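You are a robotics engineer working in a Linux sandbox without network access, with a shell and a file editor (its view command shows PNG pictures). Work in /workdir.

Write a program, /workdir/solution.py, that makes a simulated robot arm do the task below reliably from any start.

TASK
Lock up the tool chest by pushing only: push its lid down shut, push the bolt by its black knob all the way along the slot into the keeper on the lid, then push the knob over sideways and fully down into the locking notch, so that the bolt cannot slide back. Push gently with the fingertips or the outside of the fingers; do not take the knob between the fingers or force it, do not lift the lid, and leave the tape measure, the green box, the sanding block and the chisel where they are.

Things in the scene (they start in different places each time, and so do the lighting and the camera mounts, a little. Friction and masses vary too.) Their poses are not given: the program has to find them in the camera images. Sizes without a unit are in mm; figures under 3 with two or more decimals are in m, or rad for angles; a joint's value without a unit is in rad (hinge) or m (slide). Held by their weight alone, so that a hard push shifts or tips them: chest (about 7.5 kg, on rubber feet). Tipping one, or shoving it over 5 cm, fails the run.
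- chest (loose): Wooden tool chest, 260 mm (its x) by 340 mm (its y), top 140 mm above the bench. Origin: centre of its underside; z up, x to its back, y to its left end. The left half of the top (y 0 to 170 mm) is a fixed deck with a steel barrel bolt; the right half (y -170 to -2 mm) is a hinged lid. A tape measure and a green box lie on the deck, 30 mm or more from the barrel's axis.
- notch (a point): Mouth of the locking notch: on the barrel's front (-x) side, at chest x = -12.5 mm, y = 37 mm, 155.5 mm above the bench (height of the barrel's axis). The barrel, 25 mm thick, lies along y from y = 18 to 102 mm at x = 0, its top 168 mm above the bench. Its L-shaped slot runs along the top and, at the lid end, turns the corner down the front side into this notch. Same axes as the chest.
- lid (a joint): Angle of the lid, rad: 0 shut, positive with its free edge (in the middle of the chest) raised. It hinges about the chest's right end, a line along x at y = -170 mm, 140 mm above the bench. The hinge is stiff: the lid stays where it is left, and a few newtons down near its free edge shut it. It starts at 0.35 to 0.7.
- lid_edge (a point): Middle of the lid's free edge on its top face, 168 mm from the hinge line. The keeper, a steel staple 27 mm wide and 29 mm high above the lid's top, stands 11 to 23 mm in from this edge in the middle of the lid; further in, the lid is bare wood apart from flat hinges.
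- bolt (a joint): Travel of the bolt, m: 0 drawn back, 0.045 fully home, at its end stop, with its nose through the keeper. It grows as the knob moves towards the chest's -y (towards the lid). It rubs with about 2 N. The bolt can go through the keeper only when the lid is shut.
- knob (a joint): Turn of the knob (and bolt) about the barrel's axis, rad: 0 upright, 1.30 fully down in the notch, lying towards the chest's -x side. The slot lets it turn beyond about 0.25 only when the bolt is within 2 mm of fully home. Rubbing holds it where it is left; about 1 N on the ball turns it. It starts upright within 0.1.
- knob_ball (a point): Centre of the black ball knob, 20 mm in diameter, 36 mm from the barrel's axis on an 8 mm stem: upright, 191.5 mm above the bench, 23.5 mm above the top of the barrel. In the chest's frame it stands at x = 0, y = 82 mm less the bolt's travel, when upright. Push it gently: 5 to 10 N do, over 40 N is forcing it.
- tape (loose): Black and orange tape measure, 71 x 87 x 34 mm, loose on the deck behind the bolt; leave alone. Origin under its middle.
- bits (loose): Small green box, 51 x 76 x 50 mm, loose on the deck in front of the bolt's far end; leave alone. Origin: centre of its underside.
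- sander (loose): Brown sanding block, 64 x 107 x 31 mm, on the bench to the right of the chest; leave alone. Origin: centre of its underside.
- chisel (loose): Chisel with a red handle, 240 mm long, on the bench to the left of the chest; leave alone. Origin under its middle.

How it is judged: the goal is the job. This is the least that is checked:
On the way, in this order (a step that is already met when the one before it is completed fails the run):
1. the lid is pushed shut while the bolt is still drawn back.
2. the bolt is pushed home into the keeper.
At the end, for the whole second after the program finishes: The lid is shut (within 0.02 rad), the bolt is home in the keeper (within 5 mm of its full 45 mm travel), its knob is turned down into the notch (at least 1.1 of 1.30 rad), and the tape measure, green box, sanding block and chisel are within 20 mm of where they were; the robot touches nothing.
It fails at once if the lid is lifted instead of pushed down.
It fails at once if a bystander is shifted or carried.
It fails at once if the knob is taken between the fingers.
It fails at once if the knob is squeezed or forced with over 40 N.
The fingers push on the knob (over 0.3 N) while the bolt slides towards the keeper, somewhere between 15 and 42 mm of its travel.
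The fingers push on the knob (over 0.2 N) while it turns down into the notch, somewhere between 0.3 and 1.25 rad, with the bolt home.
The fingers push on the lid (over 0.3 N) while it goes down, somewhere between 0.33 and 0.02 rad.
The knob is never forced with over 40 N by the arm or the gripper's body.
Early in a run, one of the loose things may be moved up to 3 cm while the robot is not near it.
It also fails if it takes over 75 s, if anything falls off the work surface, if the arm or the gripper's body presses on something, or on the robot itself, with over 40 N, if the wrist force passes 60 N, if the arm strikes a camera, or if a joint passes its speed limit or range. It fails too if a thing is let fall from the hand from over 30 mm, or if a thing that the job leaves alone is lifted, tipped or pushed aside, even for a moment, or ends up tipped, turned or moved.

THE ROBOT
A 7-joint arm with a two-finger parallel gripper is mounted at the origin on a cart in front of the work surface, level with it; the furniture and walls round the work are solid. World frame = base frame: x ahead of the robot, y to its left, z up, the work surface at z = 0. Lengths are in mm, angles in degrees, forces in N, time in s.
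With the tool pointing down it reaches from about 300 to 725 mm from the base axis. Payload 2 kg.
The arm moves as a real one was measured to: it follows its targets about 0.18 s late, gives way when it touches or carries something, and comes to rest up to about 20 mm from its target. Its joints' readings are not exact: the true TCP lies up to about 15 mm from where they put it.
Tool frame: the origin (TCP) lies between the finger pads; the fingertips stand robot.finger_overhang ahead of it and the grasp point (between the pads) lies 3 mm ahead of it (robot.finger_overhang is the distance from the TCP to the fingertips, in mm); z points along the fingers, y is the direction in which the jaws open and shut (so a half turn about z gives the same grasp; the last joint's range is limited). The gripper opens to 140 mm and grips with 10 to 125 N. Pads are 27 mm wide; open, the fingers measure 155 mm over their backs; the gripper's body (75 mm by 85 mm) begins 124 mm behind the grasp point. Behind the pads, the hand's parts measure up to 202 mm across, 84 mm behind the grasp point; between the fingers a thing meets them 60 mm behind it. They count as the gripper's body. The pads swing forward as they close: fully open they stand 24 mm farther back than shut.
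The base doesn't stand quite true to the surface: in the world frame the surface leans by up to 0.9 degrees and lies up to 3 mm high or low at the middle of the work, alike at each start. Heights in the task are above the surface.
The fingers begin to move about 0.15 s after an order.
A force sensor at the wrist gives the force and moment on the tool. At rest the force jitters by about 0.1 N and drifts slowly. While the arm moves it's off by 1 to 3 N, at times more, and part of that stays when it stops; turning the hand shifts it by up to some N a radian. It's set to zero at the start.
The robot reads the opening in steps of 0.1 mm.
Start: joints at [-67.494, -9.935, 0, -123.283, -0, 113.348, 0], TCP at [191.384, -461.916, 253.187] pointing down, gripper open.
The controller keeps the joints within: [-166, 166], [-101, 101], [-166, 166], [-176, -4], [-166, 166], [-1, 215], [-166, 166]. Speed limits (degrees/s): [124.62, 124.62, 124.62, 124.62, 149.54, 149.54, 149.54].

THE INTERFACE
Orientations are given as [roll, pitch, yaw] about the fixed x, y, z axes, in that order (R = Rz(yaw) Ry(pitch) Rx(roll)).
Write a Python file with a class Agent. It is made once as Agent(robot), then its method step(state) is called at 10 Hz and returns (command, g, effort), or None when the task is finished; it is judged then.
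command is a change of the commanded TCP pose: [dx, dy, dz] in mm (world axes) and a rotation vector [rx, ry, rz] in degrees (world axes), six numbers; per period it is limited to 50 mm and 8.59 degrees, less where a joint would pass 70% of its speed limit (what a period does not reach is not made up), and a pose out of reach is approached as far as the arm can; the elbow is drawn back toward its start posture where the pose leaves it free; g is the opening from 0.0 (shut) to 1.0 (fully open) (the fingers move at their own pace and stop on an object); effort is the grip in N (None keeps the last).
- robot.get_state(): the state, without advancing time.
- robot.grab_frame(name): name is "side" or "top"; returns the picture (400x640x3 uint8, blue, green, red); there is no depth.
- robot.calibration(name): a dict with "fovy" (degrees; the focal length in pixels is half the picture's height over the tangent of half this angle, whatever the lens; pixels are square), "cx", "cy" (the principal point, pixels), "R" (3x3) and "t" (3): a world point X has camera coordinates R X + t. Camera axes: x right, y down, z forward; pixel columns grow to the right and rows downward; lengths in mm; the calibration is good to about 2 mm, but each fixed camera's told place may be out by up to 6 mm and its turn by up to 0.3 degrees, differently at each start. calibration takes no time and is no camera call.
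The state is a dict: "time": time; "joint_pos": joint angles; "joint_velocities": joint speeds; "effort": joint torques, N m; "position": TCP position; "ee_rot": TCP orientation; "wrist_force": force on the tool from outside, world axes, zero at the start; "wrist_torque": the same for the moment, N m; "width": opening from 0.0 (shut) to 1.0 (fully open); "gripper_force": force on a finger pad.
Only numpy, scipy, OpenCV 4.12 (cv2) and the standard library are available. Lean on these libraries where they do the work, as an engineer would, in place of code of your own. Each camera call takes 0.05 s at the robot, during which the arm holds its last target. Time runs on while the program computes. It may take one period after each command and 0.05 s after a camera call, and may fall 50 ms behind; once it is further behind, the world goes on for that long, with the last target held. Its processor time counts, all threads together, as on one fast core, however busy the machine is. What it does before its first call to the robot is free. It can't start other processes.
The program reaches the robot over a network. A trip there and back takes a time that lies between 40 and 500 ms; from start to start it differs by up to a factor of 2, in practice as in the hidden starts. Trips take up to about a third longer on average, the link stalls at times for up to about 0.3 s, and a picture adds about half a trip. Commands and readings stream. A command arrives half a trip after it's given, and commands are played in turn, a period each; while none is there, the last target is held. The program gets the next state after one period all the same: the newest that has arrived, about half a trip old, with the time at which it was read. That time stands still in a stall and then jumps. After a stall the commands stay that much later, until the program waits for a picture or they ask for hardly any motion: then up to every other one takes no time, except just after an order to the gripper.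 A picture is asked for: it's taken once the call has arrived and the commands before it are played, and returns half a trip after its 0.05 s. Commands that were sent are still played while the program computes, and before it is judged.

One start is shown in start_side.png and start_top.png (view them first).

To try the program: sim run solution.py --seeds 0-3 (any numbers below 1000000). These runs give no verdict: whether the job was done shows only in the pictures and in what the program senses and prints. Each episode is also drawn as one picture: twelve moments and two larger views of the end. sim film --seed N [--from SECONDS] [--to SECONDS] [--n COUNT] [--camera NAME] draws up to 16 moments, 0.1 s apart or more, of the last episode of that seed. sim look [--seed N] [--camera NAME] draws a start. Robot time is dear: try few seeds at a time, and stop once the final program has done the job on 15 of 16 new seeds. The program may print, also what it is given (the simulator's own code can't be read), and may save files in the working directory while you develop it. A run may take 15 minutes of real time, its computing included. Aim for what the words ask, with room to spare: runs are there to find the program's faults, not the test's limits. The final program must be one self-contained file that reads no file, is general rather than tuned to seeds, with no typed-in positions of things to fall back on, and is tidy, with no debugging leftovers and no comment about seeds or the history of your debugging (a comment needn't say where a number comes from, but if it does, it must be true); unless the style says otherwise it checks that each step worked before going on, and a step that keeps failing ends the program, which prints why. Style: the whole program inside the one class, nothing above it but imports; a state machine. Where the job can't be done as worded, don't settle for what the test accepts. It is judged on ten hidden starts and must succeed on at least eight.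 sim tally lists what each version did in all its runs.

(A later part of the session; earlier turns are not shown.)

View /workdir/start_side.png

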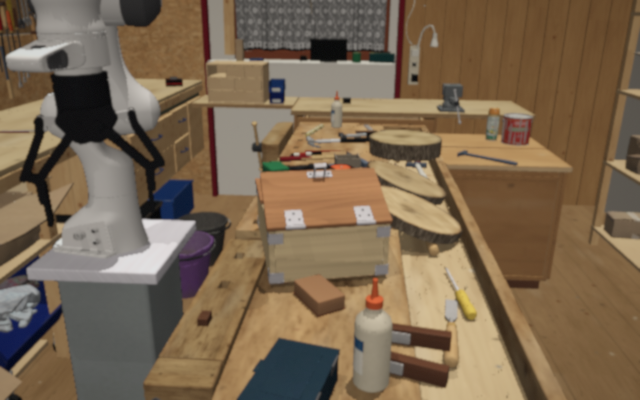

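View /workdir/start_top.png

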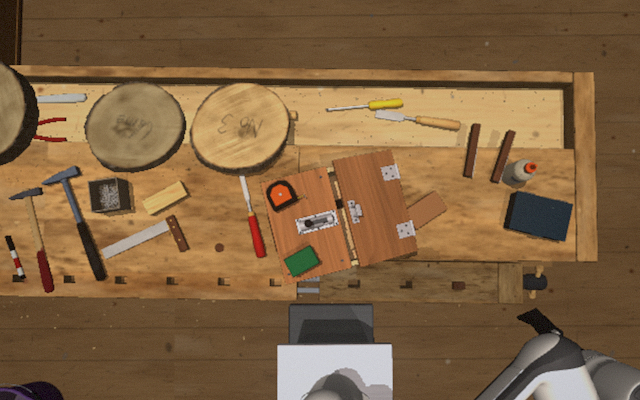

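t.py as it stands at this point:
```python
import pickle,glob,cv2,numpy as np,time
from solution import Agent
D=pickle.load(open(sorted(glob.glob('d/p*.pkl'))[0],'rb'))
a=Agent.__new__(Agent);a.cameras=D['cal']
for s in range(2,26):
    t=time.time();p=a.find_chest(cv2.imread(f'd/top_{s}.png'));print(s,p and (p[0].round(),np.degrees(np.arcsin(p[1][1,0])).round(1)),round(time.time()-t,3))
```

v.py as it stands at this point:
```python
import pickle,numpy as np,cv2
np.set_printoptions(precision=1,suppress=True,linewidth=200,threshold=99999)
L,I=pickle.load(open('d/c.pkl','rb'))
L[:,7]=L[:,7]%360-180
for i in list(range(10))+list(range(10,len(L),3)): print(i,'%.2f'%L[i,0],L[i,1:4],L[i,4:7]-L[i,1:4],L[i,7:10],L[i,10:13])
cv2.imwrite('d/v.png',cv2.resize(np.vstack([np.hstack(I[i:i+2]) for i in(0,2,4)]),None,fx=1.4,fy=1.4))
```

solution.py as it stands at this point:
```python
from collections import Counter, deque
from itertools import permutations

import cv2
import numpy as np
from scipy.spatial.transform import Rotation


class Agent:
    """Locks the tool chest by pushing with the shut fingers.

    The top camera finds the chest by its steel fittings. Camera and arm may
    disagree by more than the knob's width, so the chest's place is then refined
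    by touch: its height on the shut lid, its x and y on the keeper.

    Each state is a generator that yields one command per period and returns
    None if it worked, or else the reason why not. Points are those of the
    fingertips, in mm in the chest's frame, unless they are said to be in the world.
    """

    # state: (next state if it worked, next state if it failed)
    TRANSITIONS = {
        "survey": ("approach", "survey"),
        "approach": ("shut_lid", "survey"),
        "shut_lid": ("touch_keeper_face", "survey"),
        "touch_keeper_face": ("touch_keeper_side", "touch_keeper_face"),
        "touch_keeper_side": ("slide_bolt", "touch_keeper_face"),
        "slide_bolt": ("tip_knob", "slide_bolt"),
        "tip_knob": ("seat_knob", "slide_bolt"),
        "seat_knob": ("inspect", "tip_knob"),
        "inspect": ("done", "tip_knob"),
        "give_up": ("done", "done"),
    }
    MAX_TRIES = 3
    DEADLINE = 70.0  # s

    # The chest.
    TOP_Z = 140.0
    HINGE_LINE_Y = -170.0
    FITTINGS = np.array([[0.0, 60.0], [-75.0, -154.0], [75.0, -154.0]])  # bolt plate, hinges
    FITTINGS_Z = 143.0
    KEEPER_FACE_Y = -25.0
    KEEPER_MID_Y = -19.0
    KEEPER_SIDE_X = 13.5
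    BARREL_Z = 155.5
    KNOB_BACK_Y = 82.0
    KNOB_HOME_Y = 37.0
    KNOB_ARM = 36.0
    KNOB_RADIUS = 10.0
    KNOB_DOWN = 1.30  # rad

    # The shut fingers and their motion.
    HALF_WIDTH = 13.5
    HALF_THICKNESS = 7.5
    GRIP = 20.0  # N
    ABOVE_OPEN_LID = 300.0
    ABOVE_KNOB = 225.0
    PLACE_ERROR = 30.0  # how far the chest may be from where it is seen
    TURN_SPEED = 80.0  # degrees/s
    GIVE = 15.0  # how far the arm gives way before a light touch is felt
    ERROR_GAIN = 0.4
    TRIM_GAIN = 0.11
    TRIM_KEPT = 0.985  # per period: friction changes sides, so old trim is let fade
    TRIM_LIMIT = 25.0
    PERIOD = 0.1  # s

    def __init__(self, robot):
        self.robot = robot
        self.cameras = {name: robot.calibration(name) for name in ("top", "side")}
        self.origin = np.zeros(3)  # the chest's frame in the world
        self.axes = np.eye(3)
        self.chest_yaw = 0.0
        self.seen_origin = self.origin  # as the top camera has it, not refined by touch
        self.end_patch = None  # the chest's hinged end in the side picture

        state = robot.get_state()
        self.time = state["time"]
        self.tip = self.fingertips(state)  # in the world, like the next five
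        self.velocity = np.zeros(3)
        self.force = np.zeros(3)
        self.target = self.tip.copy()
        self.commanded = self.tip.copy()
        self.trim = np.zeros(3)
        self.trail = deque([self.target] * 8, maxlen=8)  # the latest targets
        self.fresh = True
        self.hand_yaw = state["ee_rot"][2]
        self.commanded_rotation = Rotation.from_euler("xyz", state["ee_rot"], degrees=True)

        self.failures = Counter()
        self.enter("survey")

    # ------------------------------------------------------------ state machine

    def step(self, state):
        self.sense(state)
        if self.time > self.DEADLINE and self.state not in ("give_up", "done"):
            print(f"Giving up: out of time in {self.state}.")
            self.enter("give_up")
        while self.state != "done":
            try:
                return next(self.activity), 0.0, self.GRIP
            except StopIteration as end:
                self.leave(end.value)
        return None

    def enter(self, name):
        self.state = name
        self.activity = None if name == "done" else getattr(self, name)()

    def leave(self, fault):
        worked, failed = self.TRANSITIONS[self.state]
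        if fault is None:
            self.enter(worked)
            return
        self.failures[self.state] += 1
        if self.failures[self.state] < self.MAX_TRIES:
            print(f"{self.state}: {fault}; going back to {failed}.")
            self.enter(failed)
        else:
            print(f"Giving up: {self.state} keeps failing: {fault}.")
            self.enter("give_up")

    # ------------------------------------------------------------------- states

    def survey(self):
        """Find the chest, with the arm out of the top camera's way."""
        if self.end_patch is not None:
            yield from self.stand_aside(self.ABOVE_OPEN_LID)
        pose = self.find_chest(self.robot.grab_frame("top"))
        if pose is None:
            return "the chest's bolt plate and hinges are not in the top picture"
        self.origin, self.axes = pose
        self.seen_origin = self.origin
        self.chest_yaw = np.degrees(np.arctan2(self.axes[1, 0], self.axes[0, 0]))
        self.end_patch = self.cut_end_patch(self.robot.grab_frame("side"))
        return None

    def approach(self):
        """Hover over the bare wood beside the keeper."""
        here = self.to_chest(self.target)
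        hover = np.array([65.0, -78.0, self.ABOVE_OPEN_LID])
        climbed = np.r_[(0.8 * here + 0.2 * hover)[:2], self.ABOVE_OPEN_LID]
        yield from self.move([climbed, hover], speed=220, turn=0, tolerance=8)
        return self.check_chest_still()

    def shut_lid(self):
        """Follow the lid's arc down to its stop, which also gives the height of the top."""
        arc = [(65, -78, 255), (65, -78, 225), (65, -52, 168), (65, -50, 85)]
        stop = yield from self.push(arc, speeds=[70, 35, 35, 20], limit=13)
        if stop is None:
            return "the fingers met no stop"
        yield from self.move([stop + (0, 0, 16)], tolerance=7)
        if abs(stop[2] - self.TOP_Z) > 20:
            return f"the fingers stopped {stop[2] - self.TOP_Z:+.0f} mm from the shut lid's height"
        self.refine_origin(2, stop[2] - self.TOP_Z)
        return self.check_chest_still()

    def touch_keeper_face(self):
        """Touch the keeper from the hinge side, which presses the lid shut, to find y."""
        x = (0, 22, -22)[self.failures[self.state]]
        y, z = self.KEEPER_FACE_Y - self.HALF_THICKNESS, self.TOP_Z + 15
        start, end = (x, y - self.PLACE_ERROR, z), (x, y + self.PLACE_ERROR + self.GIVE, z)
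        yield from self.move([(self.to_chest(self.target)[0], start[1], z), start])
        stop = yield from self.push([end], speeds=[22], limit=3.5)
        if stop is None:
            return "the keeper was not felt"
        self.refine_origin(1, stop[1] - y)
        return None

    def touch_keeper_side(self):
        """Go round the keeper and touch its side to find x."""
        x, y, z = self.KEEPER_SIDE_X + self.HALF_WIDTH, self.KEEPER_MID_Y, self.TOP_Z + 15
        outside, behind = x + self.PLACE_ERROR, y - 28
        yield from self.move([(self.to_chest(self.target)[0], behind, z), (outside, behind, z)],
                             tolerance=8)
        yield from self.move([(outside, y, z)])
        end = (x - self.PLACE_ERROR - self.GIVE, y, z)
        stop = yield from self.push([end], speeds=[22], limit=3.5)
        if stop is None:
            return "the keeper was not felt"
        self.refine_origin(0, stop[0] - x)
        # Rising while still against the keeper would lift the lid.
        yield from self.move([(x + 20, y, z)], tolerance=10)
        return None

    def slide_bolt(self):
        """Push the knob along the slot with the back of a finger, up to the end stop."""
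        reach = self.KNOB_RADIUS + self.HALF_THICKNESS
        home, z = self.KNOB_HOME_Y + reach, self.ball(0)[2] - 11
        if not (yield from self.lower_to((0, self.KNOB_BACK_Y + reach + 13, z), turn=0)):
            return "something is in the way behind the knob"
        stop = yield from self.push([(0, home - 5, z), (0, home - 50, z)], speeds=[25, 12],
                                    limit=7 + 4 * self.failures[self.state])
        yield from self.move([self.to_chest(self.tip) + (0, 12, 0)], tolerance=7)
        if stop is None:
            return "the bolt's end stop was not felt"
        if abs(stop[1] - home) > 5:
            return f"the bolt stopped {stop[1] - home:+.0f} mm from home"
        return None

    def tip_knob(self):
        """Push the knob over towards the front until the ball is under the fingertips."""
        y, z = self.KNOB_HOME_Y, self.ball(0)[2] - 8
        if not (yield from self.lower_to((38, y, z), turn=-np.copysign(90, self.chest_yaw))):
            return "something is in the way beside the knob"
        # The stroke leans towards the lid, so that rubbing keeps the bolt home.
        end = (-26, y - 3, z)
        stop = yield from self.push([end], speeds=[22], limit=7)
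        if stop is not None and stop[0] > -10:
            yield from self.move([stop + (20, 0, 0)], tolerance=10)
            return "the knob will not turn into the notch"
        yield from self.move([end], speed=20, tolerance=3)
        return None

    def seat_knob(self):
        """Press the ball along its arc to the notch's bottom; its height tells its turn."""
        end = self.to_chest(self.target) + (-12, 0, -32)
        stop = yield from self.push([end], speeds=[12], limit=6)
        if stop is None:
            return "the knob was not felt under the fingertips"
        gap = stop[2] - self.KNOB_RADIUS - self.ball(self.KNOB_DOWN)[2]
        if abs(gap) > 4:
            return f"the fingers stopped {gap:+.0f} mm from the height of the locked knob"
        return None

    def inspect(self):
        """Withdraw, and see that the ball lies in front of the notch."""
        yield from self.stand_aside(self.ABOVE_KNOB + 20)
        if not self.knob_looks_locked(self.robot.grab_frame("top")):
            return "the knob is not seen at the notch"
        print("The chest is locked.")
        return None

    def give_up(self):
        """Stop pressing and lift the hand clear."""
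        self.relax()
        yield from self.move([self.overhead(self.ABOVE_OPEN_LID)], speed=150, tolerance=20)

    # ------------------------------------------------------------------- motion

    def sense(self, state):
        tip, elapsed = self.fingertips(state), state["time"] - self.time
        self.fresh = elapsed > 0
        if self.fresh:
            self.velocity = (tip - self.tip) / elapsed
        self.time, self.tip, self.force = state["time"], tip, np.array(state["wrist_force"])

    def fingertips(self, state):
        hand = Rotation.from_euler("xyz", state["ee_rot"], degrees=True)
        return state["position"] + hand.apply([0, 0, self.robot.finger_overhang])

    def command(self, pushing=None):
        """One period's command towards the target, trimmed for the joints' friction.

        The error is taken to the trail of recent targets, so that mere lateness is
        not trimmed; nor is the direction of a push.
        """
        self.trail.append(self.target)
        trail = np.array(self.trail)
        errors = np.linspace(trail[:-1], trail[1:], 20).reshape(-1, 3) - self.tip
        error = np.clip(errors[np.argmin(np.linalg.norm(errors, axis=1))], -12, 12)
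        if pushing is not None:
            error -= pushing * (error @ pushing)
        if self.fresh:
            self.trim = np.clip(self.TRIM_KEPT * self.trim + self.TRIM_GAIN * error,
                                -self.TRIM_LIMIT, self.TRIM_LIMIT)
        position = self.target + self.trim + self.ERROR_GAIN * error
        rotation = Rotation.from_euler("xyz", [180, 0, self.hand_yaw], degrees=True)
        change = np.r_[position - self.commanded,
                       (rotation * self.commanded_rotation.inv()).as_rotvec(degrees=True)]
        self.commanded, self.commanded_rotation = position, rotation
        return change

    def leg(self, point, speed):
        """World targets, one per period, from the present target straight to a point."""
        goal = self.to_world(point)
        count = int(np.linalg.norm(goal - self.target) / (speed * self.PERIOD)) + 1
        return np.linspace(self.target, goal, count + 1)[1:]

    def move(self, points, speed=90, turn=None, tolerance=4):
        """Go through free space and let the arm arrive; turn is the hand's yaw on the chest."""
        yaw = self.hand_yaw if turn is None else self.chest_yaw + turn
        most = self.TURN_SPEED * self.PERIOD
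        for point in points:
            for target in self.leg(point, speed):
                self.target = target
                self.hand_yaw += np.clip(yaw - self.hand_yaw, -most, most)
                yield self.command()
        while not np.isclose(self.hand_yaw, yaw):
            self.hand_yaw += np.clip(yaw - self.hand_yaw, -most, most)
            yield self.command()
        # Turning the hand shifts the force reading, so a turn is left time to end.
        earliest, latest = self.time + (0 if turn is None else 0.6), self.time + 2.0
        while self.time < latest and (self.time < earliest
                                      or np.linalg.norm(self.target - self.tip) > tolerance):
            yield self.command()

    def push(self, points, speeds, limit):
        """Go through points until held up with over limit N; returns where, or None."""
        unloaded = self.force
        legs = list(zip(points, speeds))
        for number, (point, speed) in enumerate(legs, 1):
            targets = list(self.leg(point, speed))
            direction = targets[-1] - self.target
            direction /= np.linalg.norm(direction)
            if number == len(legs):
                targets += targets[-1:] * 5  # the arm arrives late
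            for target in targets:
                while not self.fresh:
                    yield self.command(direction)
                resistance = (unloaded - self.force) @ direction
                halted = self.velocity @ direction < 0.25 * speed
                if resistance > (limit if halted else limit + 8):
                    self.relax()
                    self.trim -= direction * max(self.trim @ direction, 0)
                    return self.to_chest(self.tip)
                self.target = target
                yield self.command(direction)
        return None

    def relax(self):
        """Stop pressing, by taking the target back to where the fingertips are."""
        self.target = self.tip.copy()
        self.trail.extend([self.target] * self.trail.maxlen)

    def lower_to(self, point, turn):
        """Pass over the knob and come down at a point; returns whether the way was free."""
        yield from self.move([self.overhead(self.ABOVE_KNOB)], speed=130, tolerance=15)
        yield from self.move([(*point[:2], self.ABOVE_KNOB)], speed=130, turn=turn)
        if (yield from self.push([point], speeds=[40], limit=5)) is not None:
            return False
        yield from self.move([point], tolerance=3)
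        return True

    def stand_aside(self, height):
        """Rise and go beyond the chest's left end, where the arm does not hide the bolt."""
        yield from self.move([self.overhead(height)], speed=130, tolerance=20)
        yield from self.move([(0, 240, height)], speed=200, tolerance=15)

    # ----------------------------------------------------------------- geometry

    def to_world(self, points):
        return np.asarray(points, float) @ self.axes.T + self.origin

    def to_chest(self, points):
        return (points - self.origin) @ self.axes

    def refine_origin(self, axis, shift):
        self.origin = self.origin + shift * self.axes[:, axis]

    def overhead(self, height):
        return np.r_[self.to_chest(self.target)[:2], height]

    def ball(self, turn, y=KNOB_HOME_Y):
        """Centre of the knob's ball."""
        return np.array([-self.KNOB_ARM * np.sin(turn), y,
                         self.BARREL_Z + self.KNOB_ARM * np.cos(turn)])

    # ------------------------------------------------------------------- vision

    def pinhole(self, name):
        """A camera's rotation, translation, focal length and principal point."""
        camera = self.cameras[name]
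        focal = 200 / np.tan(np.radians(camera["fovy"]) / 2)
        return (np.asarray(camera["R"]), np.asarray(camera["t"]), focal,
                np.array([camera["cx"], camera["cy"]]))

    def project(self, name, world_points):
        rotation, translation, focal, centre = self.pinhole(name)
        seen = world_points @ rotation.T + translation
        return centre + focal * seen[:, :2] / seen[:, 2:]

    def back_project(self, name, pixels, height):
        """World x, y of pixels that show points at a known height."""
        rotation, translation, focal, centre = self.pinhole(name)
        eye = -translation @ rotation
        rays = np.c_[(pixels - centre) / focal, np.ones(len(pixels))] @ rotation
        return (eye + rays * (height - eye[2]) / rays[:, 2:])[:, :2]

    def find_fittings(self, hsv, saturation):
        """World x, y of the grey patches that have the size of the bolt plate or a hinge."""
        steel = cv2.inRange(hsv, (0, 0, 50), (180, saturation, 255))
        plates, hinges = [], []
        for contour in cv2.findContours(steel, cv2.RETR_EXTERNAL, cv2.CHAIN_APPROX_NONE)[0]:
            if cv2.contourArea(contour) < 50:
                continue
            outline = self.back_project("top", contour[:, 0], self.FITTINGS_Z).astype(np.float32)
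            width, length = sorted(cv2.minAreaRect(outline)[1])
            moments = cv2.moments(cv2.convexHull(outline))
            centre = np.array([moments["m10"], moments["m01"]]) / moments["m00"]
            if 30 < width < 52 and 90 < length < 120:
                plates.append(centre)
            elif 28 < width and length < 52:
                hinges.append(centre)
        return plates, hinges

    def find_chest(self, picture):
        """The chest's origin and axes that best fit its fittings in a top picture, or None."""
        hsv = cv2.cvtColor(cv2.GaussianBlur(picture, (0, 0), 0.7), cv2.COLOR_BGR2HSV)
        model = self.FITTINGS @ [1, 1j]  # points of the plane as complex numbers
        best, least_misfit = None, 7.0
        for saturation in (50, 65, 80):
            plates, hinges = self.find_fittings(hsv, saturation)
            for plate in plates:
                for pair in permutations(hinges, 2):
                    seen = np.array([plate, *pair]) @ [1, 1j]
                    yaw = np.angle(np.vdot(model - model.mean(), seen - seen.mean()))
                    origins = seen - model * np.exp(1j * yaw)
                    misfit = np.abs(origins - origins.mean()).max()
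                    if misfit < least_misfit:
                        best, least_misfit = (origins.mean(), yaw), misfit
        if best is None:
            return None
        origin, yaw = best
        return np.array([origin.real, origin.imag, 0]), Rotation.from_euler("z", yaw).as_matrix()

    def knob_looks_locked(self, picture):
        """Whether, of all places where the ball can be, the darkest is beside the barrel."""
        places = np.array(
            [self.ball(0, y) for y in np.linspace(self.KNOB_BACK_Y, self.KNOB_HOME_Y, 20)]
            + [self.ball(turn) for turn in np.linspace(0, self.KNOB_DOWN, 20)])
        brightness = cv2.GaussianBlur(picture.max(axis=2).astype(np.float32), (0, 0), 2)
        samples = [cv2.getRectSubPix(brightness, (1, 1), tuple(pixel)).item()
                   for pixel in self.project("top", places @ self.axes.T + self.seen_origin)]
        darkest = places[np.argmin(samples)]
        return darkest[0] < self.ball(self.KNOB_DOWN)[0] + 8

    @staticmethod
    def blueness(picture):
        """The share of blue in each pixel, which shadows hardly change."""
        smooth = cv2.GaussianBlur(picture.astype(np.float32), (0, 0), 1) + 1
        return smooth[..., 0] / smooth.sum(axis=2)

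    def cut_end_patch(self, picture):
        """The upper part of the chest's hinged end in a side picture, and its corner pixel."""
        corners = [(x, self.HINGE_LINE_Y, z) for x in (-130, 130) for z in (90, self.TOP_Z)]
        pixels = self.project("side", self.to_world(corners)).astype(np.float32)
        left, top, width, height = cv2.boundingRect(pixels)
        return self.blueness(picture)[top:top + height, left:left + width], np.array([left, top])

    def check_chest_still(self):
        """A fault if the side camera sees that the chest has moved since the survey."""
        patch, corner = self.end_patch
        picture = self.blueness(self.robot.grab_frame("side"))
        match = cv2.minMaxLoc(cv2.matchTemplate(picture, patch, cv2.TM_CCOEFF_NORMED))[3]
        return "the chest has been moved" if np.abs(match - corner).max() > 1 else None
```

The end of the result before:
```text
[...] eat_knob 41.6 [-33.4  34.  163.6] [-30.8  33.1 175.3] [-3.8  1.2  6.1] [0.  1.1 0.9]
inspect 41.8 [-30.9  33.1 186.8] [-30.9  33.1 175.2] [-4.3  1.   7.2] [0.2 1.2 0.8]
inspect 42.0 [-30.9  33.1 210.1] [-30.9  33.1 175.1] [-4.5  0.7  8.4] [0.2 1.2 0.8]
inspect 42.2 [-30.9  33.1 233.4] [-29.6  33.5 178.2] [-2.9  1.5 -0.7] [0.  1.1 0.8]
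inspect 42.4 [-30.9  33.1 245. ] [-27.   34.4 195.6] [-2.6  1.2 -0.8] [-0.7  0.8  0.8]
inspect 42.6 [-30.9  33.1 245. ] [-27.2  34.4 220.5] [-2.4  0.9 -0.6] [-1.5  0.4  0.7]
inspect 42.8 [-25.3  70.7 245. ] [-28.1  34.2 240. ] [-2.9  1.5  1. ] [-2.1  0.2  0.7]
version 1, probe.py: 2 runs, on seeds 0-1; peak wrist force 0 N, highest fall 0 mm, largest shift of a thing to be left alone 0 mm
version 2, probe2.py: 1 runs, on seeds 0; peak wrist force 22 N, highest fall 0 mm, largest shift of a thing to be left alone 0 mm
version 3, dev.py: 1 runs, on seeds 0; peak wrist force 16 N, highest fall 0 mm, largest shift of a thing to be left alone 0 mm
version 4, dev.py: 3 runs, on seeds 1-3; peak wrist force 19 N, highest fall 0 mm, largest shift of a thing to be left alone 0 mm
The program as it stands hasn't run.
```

```bash
cd /workdir; cat > ed.py <<'E'
s=open('solution.py').read()
def r(a,b):
    global s
    assert s.count(a)==1,a
    s=s.replace(a,b)
r('''        yield from self.move([(outside, y, z)])
        end = (x - self.PLACE_ERROR - self.GIVE, y, z)
''','''        # The stroke slopes down, so that rubbing does not raise the lid.
        yield from self.move([(outside, y, z + 7)])
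        end = (x - self.PLACE_ERROR - self.GIVE, y, z - 7)
''')
r("yield from self.move([(x + 20, y, z)], tolerance=10)","yield from self.move([(x + 20, y, stop[2] - 2)], tolerance=10)")
r("DEADLINE = 70.0","DEADLINE = 69.0")
open('solution.py','w').write(s)
E
python3 ed.py
cat solution.py wrap.txt | sed 's/i=s.r.grab_frame(n); s.ims/i=s.r.grab_frame(n); i=np.roll(i,-9 if n=="top" else 10,0 if n=="top" else 1) if len(s.ims)<(3 if s.r.calibration("top")["t"][0]*1000%2<1 else 2) else i; s.ims/' > dev.py; sim run dev.py --seeds 23-24
```

```text
seed 23: ran (58.05 s)
  peaks (forces smoothed over 0.04 s; joint_speed as a share of its limit): {'wrist_N': 18.23, 'joint_speed': 0.59}
  printed:
    0.0 end survey  [ 556.3 -103.9    0. ] -11.3
    3.3 end approach   
         stop [ 64.8 -51.  137.8] [-4.5  1.3 13.6] lat [ 4.4 -5.5  1.8]
    11.5 end shut_lid the chest has been moved  
    shut_lid: the chest has been moved; going back to survey.
    15.1 end survey  [ 533.  -100.8    0. ] -11.5
    17.6 end approach   
         stop [ 64.8 -51.6 138.1] [-5.1  0.1 13.9] lat [ 1.5 -5.1  2.2]
    25.2 end shut_lid   
         stop [ -1.2 -38.1 155.2] [-0.2 -3.9  0.2] lat [-3.5  0.   2.1]
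    28.6 end touch_keeper_face   
         stop [ 29.5 -18.8 157.7] [ 4.2  0.9 -0.2] lat [ 0.4 -0.6 -2.1]
    33.9 end touch_keeper_side  [ 534.3 -106.8   -1.9] 
         free [ -2.  111.9 183.7] [-0.3 -0.1 -0.1] lat [-6.3 -2.1  0. ]
         stop [  1.   52.9 179.5] [ 0.9  7.2 -1.4] lat [1.7 0.  2.2]
    43.8 end slide_bolt   
         free [ 37.4  37.3 185.8] [-0.   0.   0.6] lat [-5.   0.8  0. ]
         free [-18.8  35.1 185. ] [-0.1 -0.1 -0.5] lat [-0.   0.9 -4.2]
    52.0 end tip_knob   
         stop [-31.4  34.4 175.2] [-2.2  1.1  7.4] lat [-2.1  0.8  0.8]
    54.0 end seat_knob   
    The chest is locked.
    56.3 end inspect   
    r10166
seed 24: ran (49.29 s)
  peaks (forces smoothed over 0.04 s; joint_speed as a share of its limit): {'wrist_N': 16.6, 'joint_speed': 0.54}
  printed:
    0.0 end survey  [520.1 -13.6   0. ] 0.6
    3.5 end approach the chest has been moved  
    approach: the chest has been moved; going back to survey.
    5.8 end survey  [497.3 -13.6   0. ] 0.6
    8.3 end approach   
         stop [ 65.1 -51.5 138.4] [-3.4  0.6 13.9] lat [ 1.5 -6.7  2.5]
    15.8 end shut_lid   
         stop [ -1.1 -46.7 155.6] [ 0.5 -4.   0.4] lat [-2.9  0.   2.2]
    18.9 end touch_keeper_face   
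         stop [ 34.6 -19.1 158.5] [ 4.2  0.4 -1.1] lat [ 0.4 -1.  -2.2]
    24.6 end touch_keeper_side  [505.  -27.7  -1.6] 
         free [ -1.8 112.7 183.7] [0.1 0.3 0. ] lat [-7.8 -2.5  0. ]
         stop [  1.3  52.8 180. ] [ 0.4  7.  -0. ] lat [ 2.1 -0.   2.3]
    34.4 end slide_bolt   
         free [ 37.1  36.7 186.4] [-0.4  0.5  0. ] lat [-4.5 -0.3  0. ]
         free [-18.   35.1 185. ] [ 0.7  0.2 -0.4] lat [-0.1  1.6 -4.2]
    43.2 end tip_knob   
         stop [-31.3  34.8 175.5] [-2.2  1.1  7.3] lat [ 2.1  1.  -0.8]
    45.1 end seat_knob   
    The chest is locked.
    47.5 end inspect   
    r64399
seed 23 drawn, picture: /workdir/pics/film_9_23.png
seed 24 drawn, picture: /workdir/pics/film_9_24.png
2 run
```

```bash
cd /workdir; cat > t.py <<'E'
import pickle,glob,cv2
from solution import Agent
a=Agent.__new__(Agent);a.cameras=pickle.load(open(sorted(glob.glob('d/p*.pkl'))[0],'rb'))['cal'];R=[]
for s in range(2,26):
    im=cv2.imread(f'd/top_{s}.png');a.seen_origin,a.axes=a.find_chest(im);R.append(a.knob_looks_locked(im))
print('unlocked starts called locked:',sum(R),'of',len(R))
E
python3 t.py; sim run solution.py --seeds 1000-1007
```

```text
unlocked starts called locked: 0 of 24
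seed 1000: ran (46.28 s)
  peaks (forces smoothed over 0.04 s; joint_speed as a share of its limit): {'wrist_N': 17.29, 'joint_speed': 0.59}
  printed:
    The chest is locked.
seed 1001: ran (45.33 s)
  peaks (forces smoothed over 0.04 s; joint_speed as a share of its limit): {'wrist_N': 15.81, 'joint_speed': 0.54}
  printed:
    The chest is locked.
seed 1002: ran (46.77 s)
  peaks (forces smoothed over 0.04 s; joint_speed as a share of its limit): {'wrist_N': 17.71, 'joint_speed': 0.55}
  printed:
    The chest is locked.
seed 1003: ran (46.3 s)
  peaks (forces smoothed over 0.04 s; joint_speed as a share of its limit): {'wrist_N': 16.44, 'joint_speed': 0.55}
  printed:
    The chest is locked.
seed 1004: ran (47.05 s)
  peaks (forces smoothed over 0.04 s; joint_speed as a share of its limit): {'wrist_N': 18.23, 'joint_speed': 0.58}
  printed:
    The chest is locked.
seed 1005: ran (47.44 s)
  peaks (forces smoothed over 0.04 s; joint_speed as a share of its limit): {'wrist_N': 17.26, 'joint_speed': 0.54}
  printed:
    The chest is locked.
seed 1006: ran (45.47 s)
  peaks (forces smoothed over 0.04 s; joint_speed as a share of its limit): {'wrist_N': 17.11, 'joint_speed': 0.59}
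  printed:
    The chest is locked.
seed 1007: ran (46.98 s)
  peaks (forces smoothed over 0.04 s; joint_speed as a share of its limit): {'wrist_N': 18.63, 'joint_speed': 0.55}
  printed:
    The chest is locked.
seed 1000 drawn, picture: /workdir/pics/film_17_1000.png
seed 1001 drawn, picture: /workdir/pics/film_17_1001.png
seed 1002 drawn, picture: /workdir/pics/film_17_1002.png
seed 1003 drawn, picture: /workdir/pics/film_17_1003.png
seed 1004 drawn, picture: /workdir/pics/film_17_1004.png
seed 1005 drawn, picture: /workdir/pics/film_17_1005.png
seed 1006 drawn, picture: /workdir/pics/film_17_1006.png
seed 1007 drawn, picture: /workdir/pics/film_17_1007.png
8 run
```

```bash
cd /workdir; sim run solution.py --seeds 1008-1015 | grep -v drawn; sim tally; cat > v.py <<'E'
import cv2,glob,numpy as np
T=[]
for s in range(1000,1016):
    i=cv2.imread(glob.glob(f'pics/film_*_{s}.png')[0]);t=np.hstack([i[815:1005,210:460],i[825:1015,770:1020]]);cv2.putText(t,str(s),(3,14),0,.5,(0,255,255));T.append(t)
cv2.imwrite('d/v.png',cv2.resize(np.vstack([np.hstack(T[i:i+2]) for i in range(0,16,2)]),None,fx=1.3,fy=1.3,interpolation=cv2.INTER_CUBIC))
E
python3 v.py
```

View /workdir/d/v.png

```text
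seed 1008: ran (47.75 s)
  peaks (forces smoothed over 0.04 s; joint_speed as a share of its limit): {'wrist_N': 16.4, 'joint_speed': 0.55}
  printed:
    The chest is locked.
seed 1009: ran (45.93 s)
  peaks (forces smoothed over 0.04 s; joint_speed as a share of its limit): {'wrist_N': 17.16, 'joint_speed': 0.59}
  printed:
    The chest is locked.
seed 1010: ran (44.67 s)
  peaks (forces smoothed over 0.04 s; joint_speed as a share of its limit): {'wrist_N': 16.24, 'joint_speed': 0.54}
  printed:
    The chest is locked.
seed 1011: ran (48.73 s)
  peaks (forces smoothed over 0.04 s; joint_speed as a share of its limit): {'wrist_N': 19.55, 'joint_speed': 0.54}
  printed:
    The chest is locked.
seed 1012: ran (47.09 s)
  peaks (forces smoothed over 0.04 s; joint_speed as a share of its limit): {'wrist_N': 17.77, 'joint_speed': 0.54}
  printed:
    The chest is locked.
seed 1013: ran (45.53 s)
  peaks (forces smoothed over 0.04 s; joint_speed as a share of its limit): {'wrist_N': 18.51, 'joint_speed': 0.54}
  printed:
    The chest is locked.
seed 1014: ran (45.83 s)
  peaks (forces smoothed over 0.04 s; joint_speed as a share of its limit): {'wrist_N': 16.94, 'joint_speed': 0.55}
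  printed:
    The chest is locked.
seed 1015: ran (46.63 s)
  peaks (forces smoothed over 0.04 s; joint_speed as a share of its limit): {'wrist_N': 18.01, 'joint_speed': 0.55}
  printed:
    The chest is locked.
8 run
version 1, probe.py: 2 runs, on seeds 0-1; peak wrist force 0 N, highest fall 0 mm, largest shift of a thing to be left alone 0 mm
version 2, probe2.py: 1 runs, on seeds 0; peak wrist force 22 N, highest fall 0 mm, largest shift of a thing to be left alone 0 mm
version 3, dev.py: 1 runs, on seeds 0; peak wrist force 16 N, highest fall 0 mm, largest shift of a thing to be left alone 0 mm
version 4, dev.py: 3 runs, on seeds 1-3; peak wrist force 19 N, highest fall 0 mm, largest shift of a thing to be left alone 0 mm
version 5, dev.py: 2 runs, on seeds 23-24; peak wrist force 18 N, highest fall 0 mm, largest shift of a thing to be left alone 0 mm
version 6, solution.py as it stands: 16 runs, on seeds 1000-1015; peak wrist force 20 N, highest fall 0 mm, largest shift of a thing to be left alone 0 mm
```

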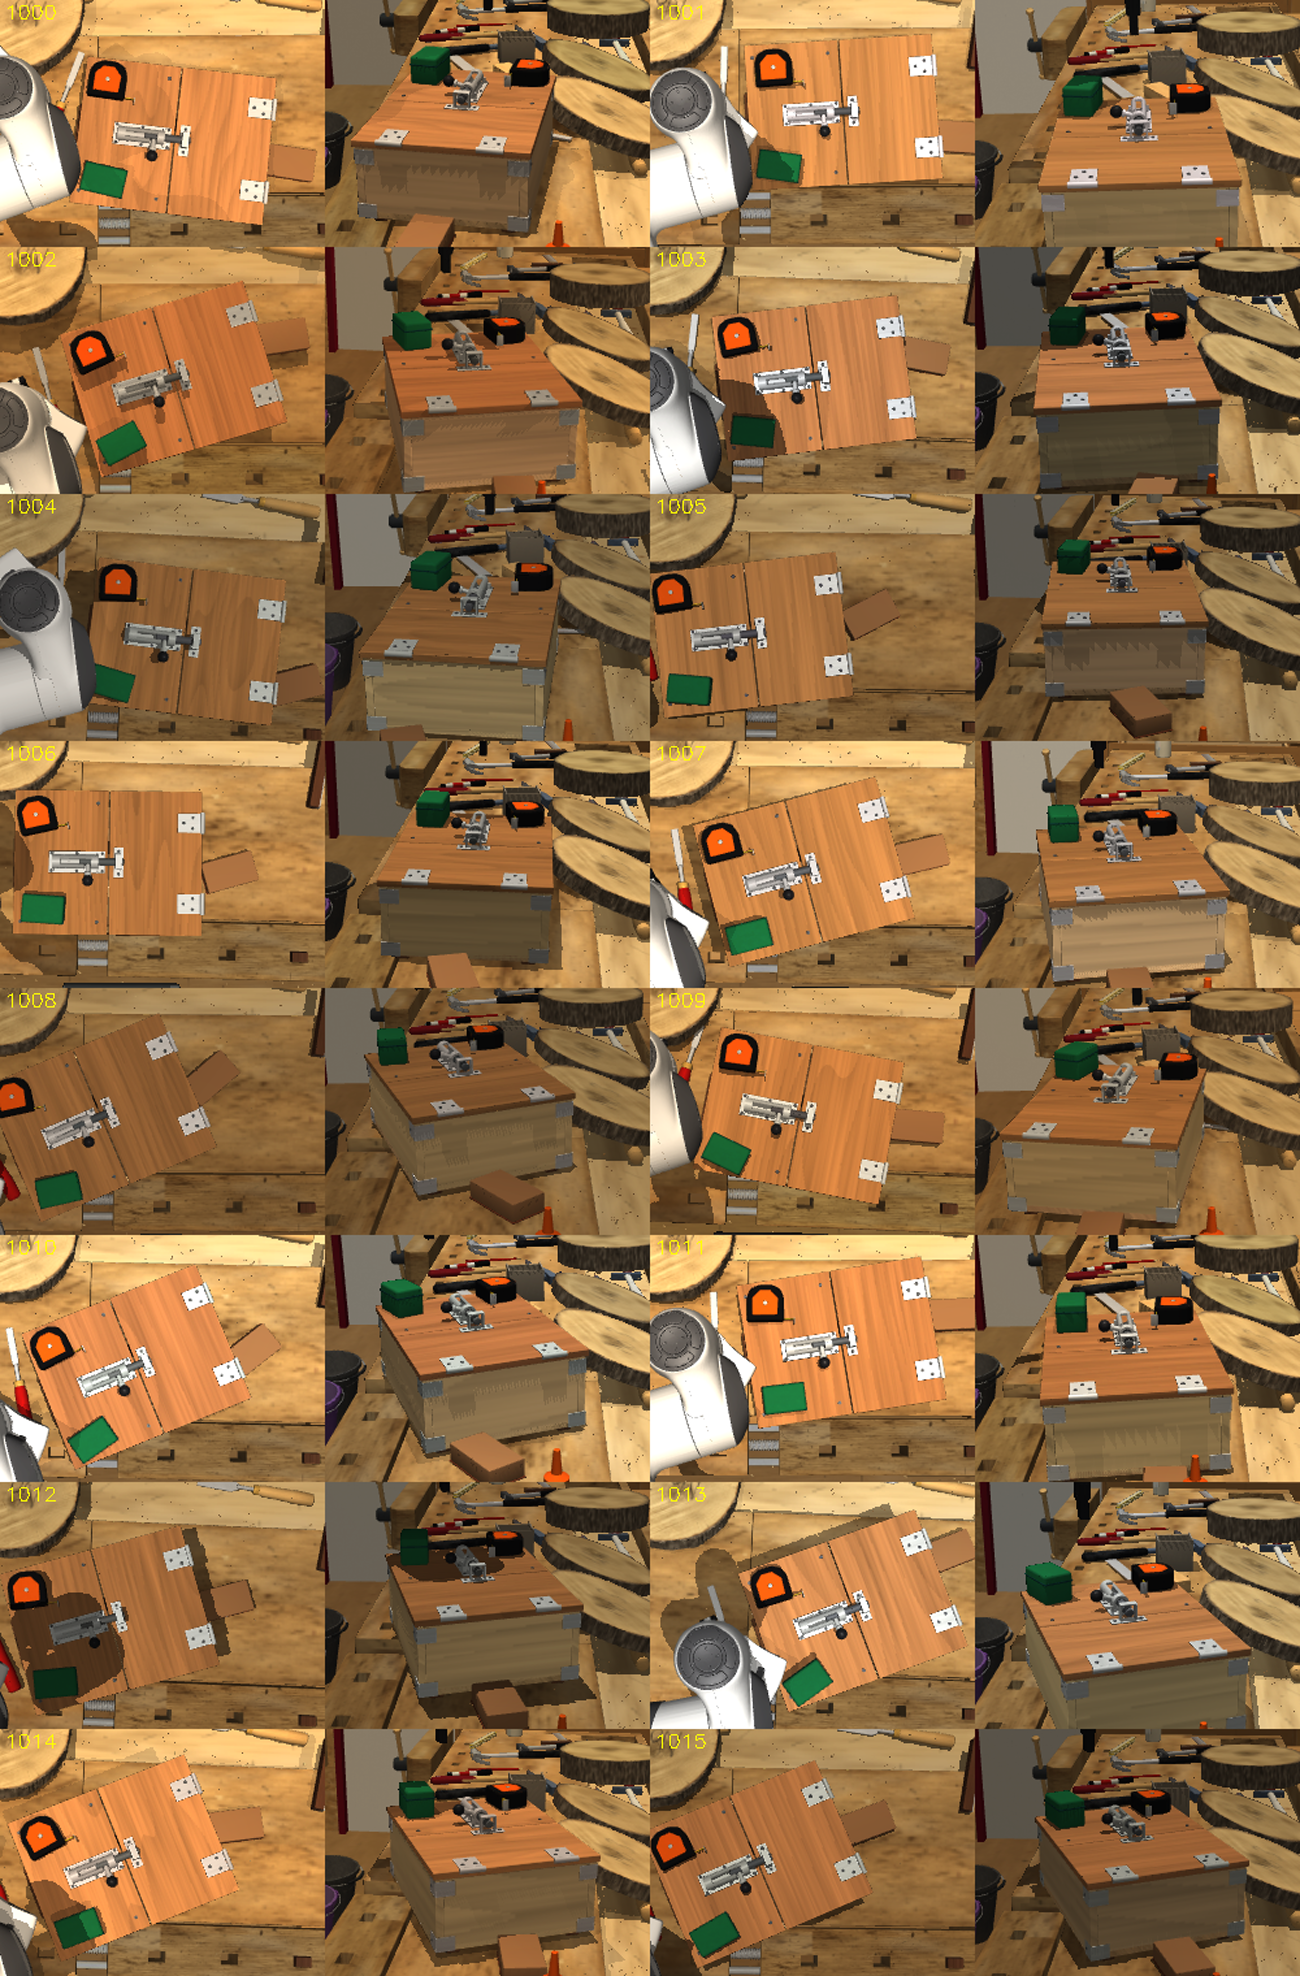

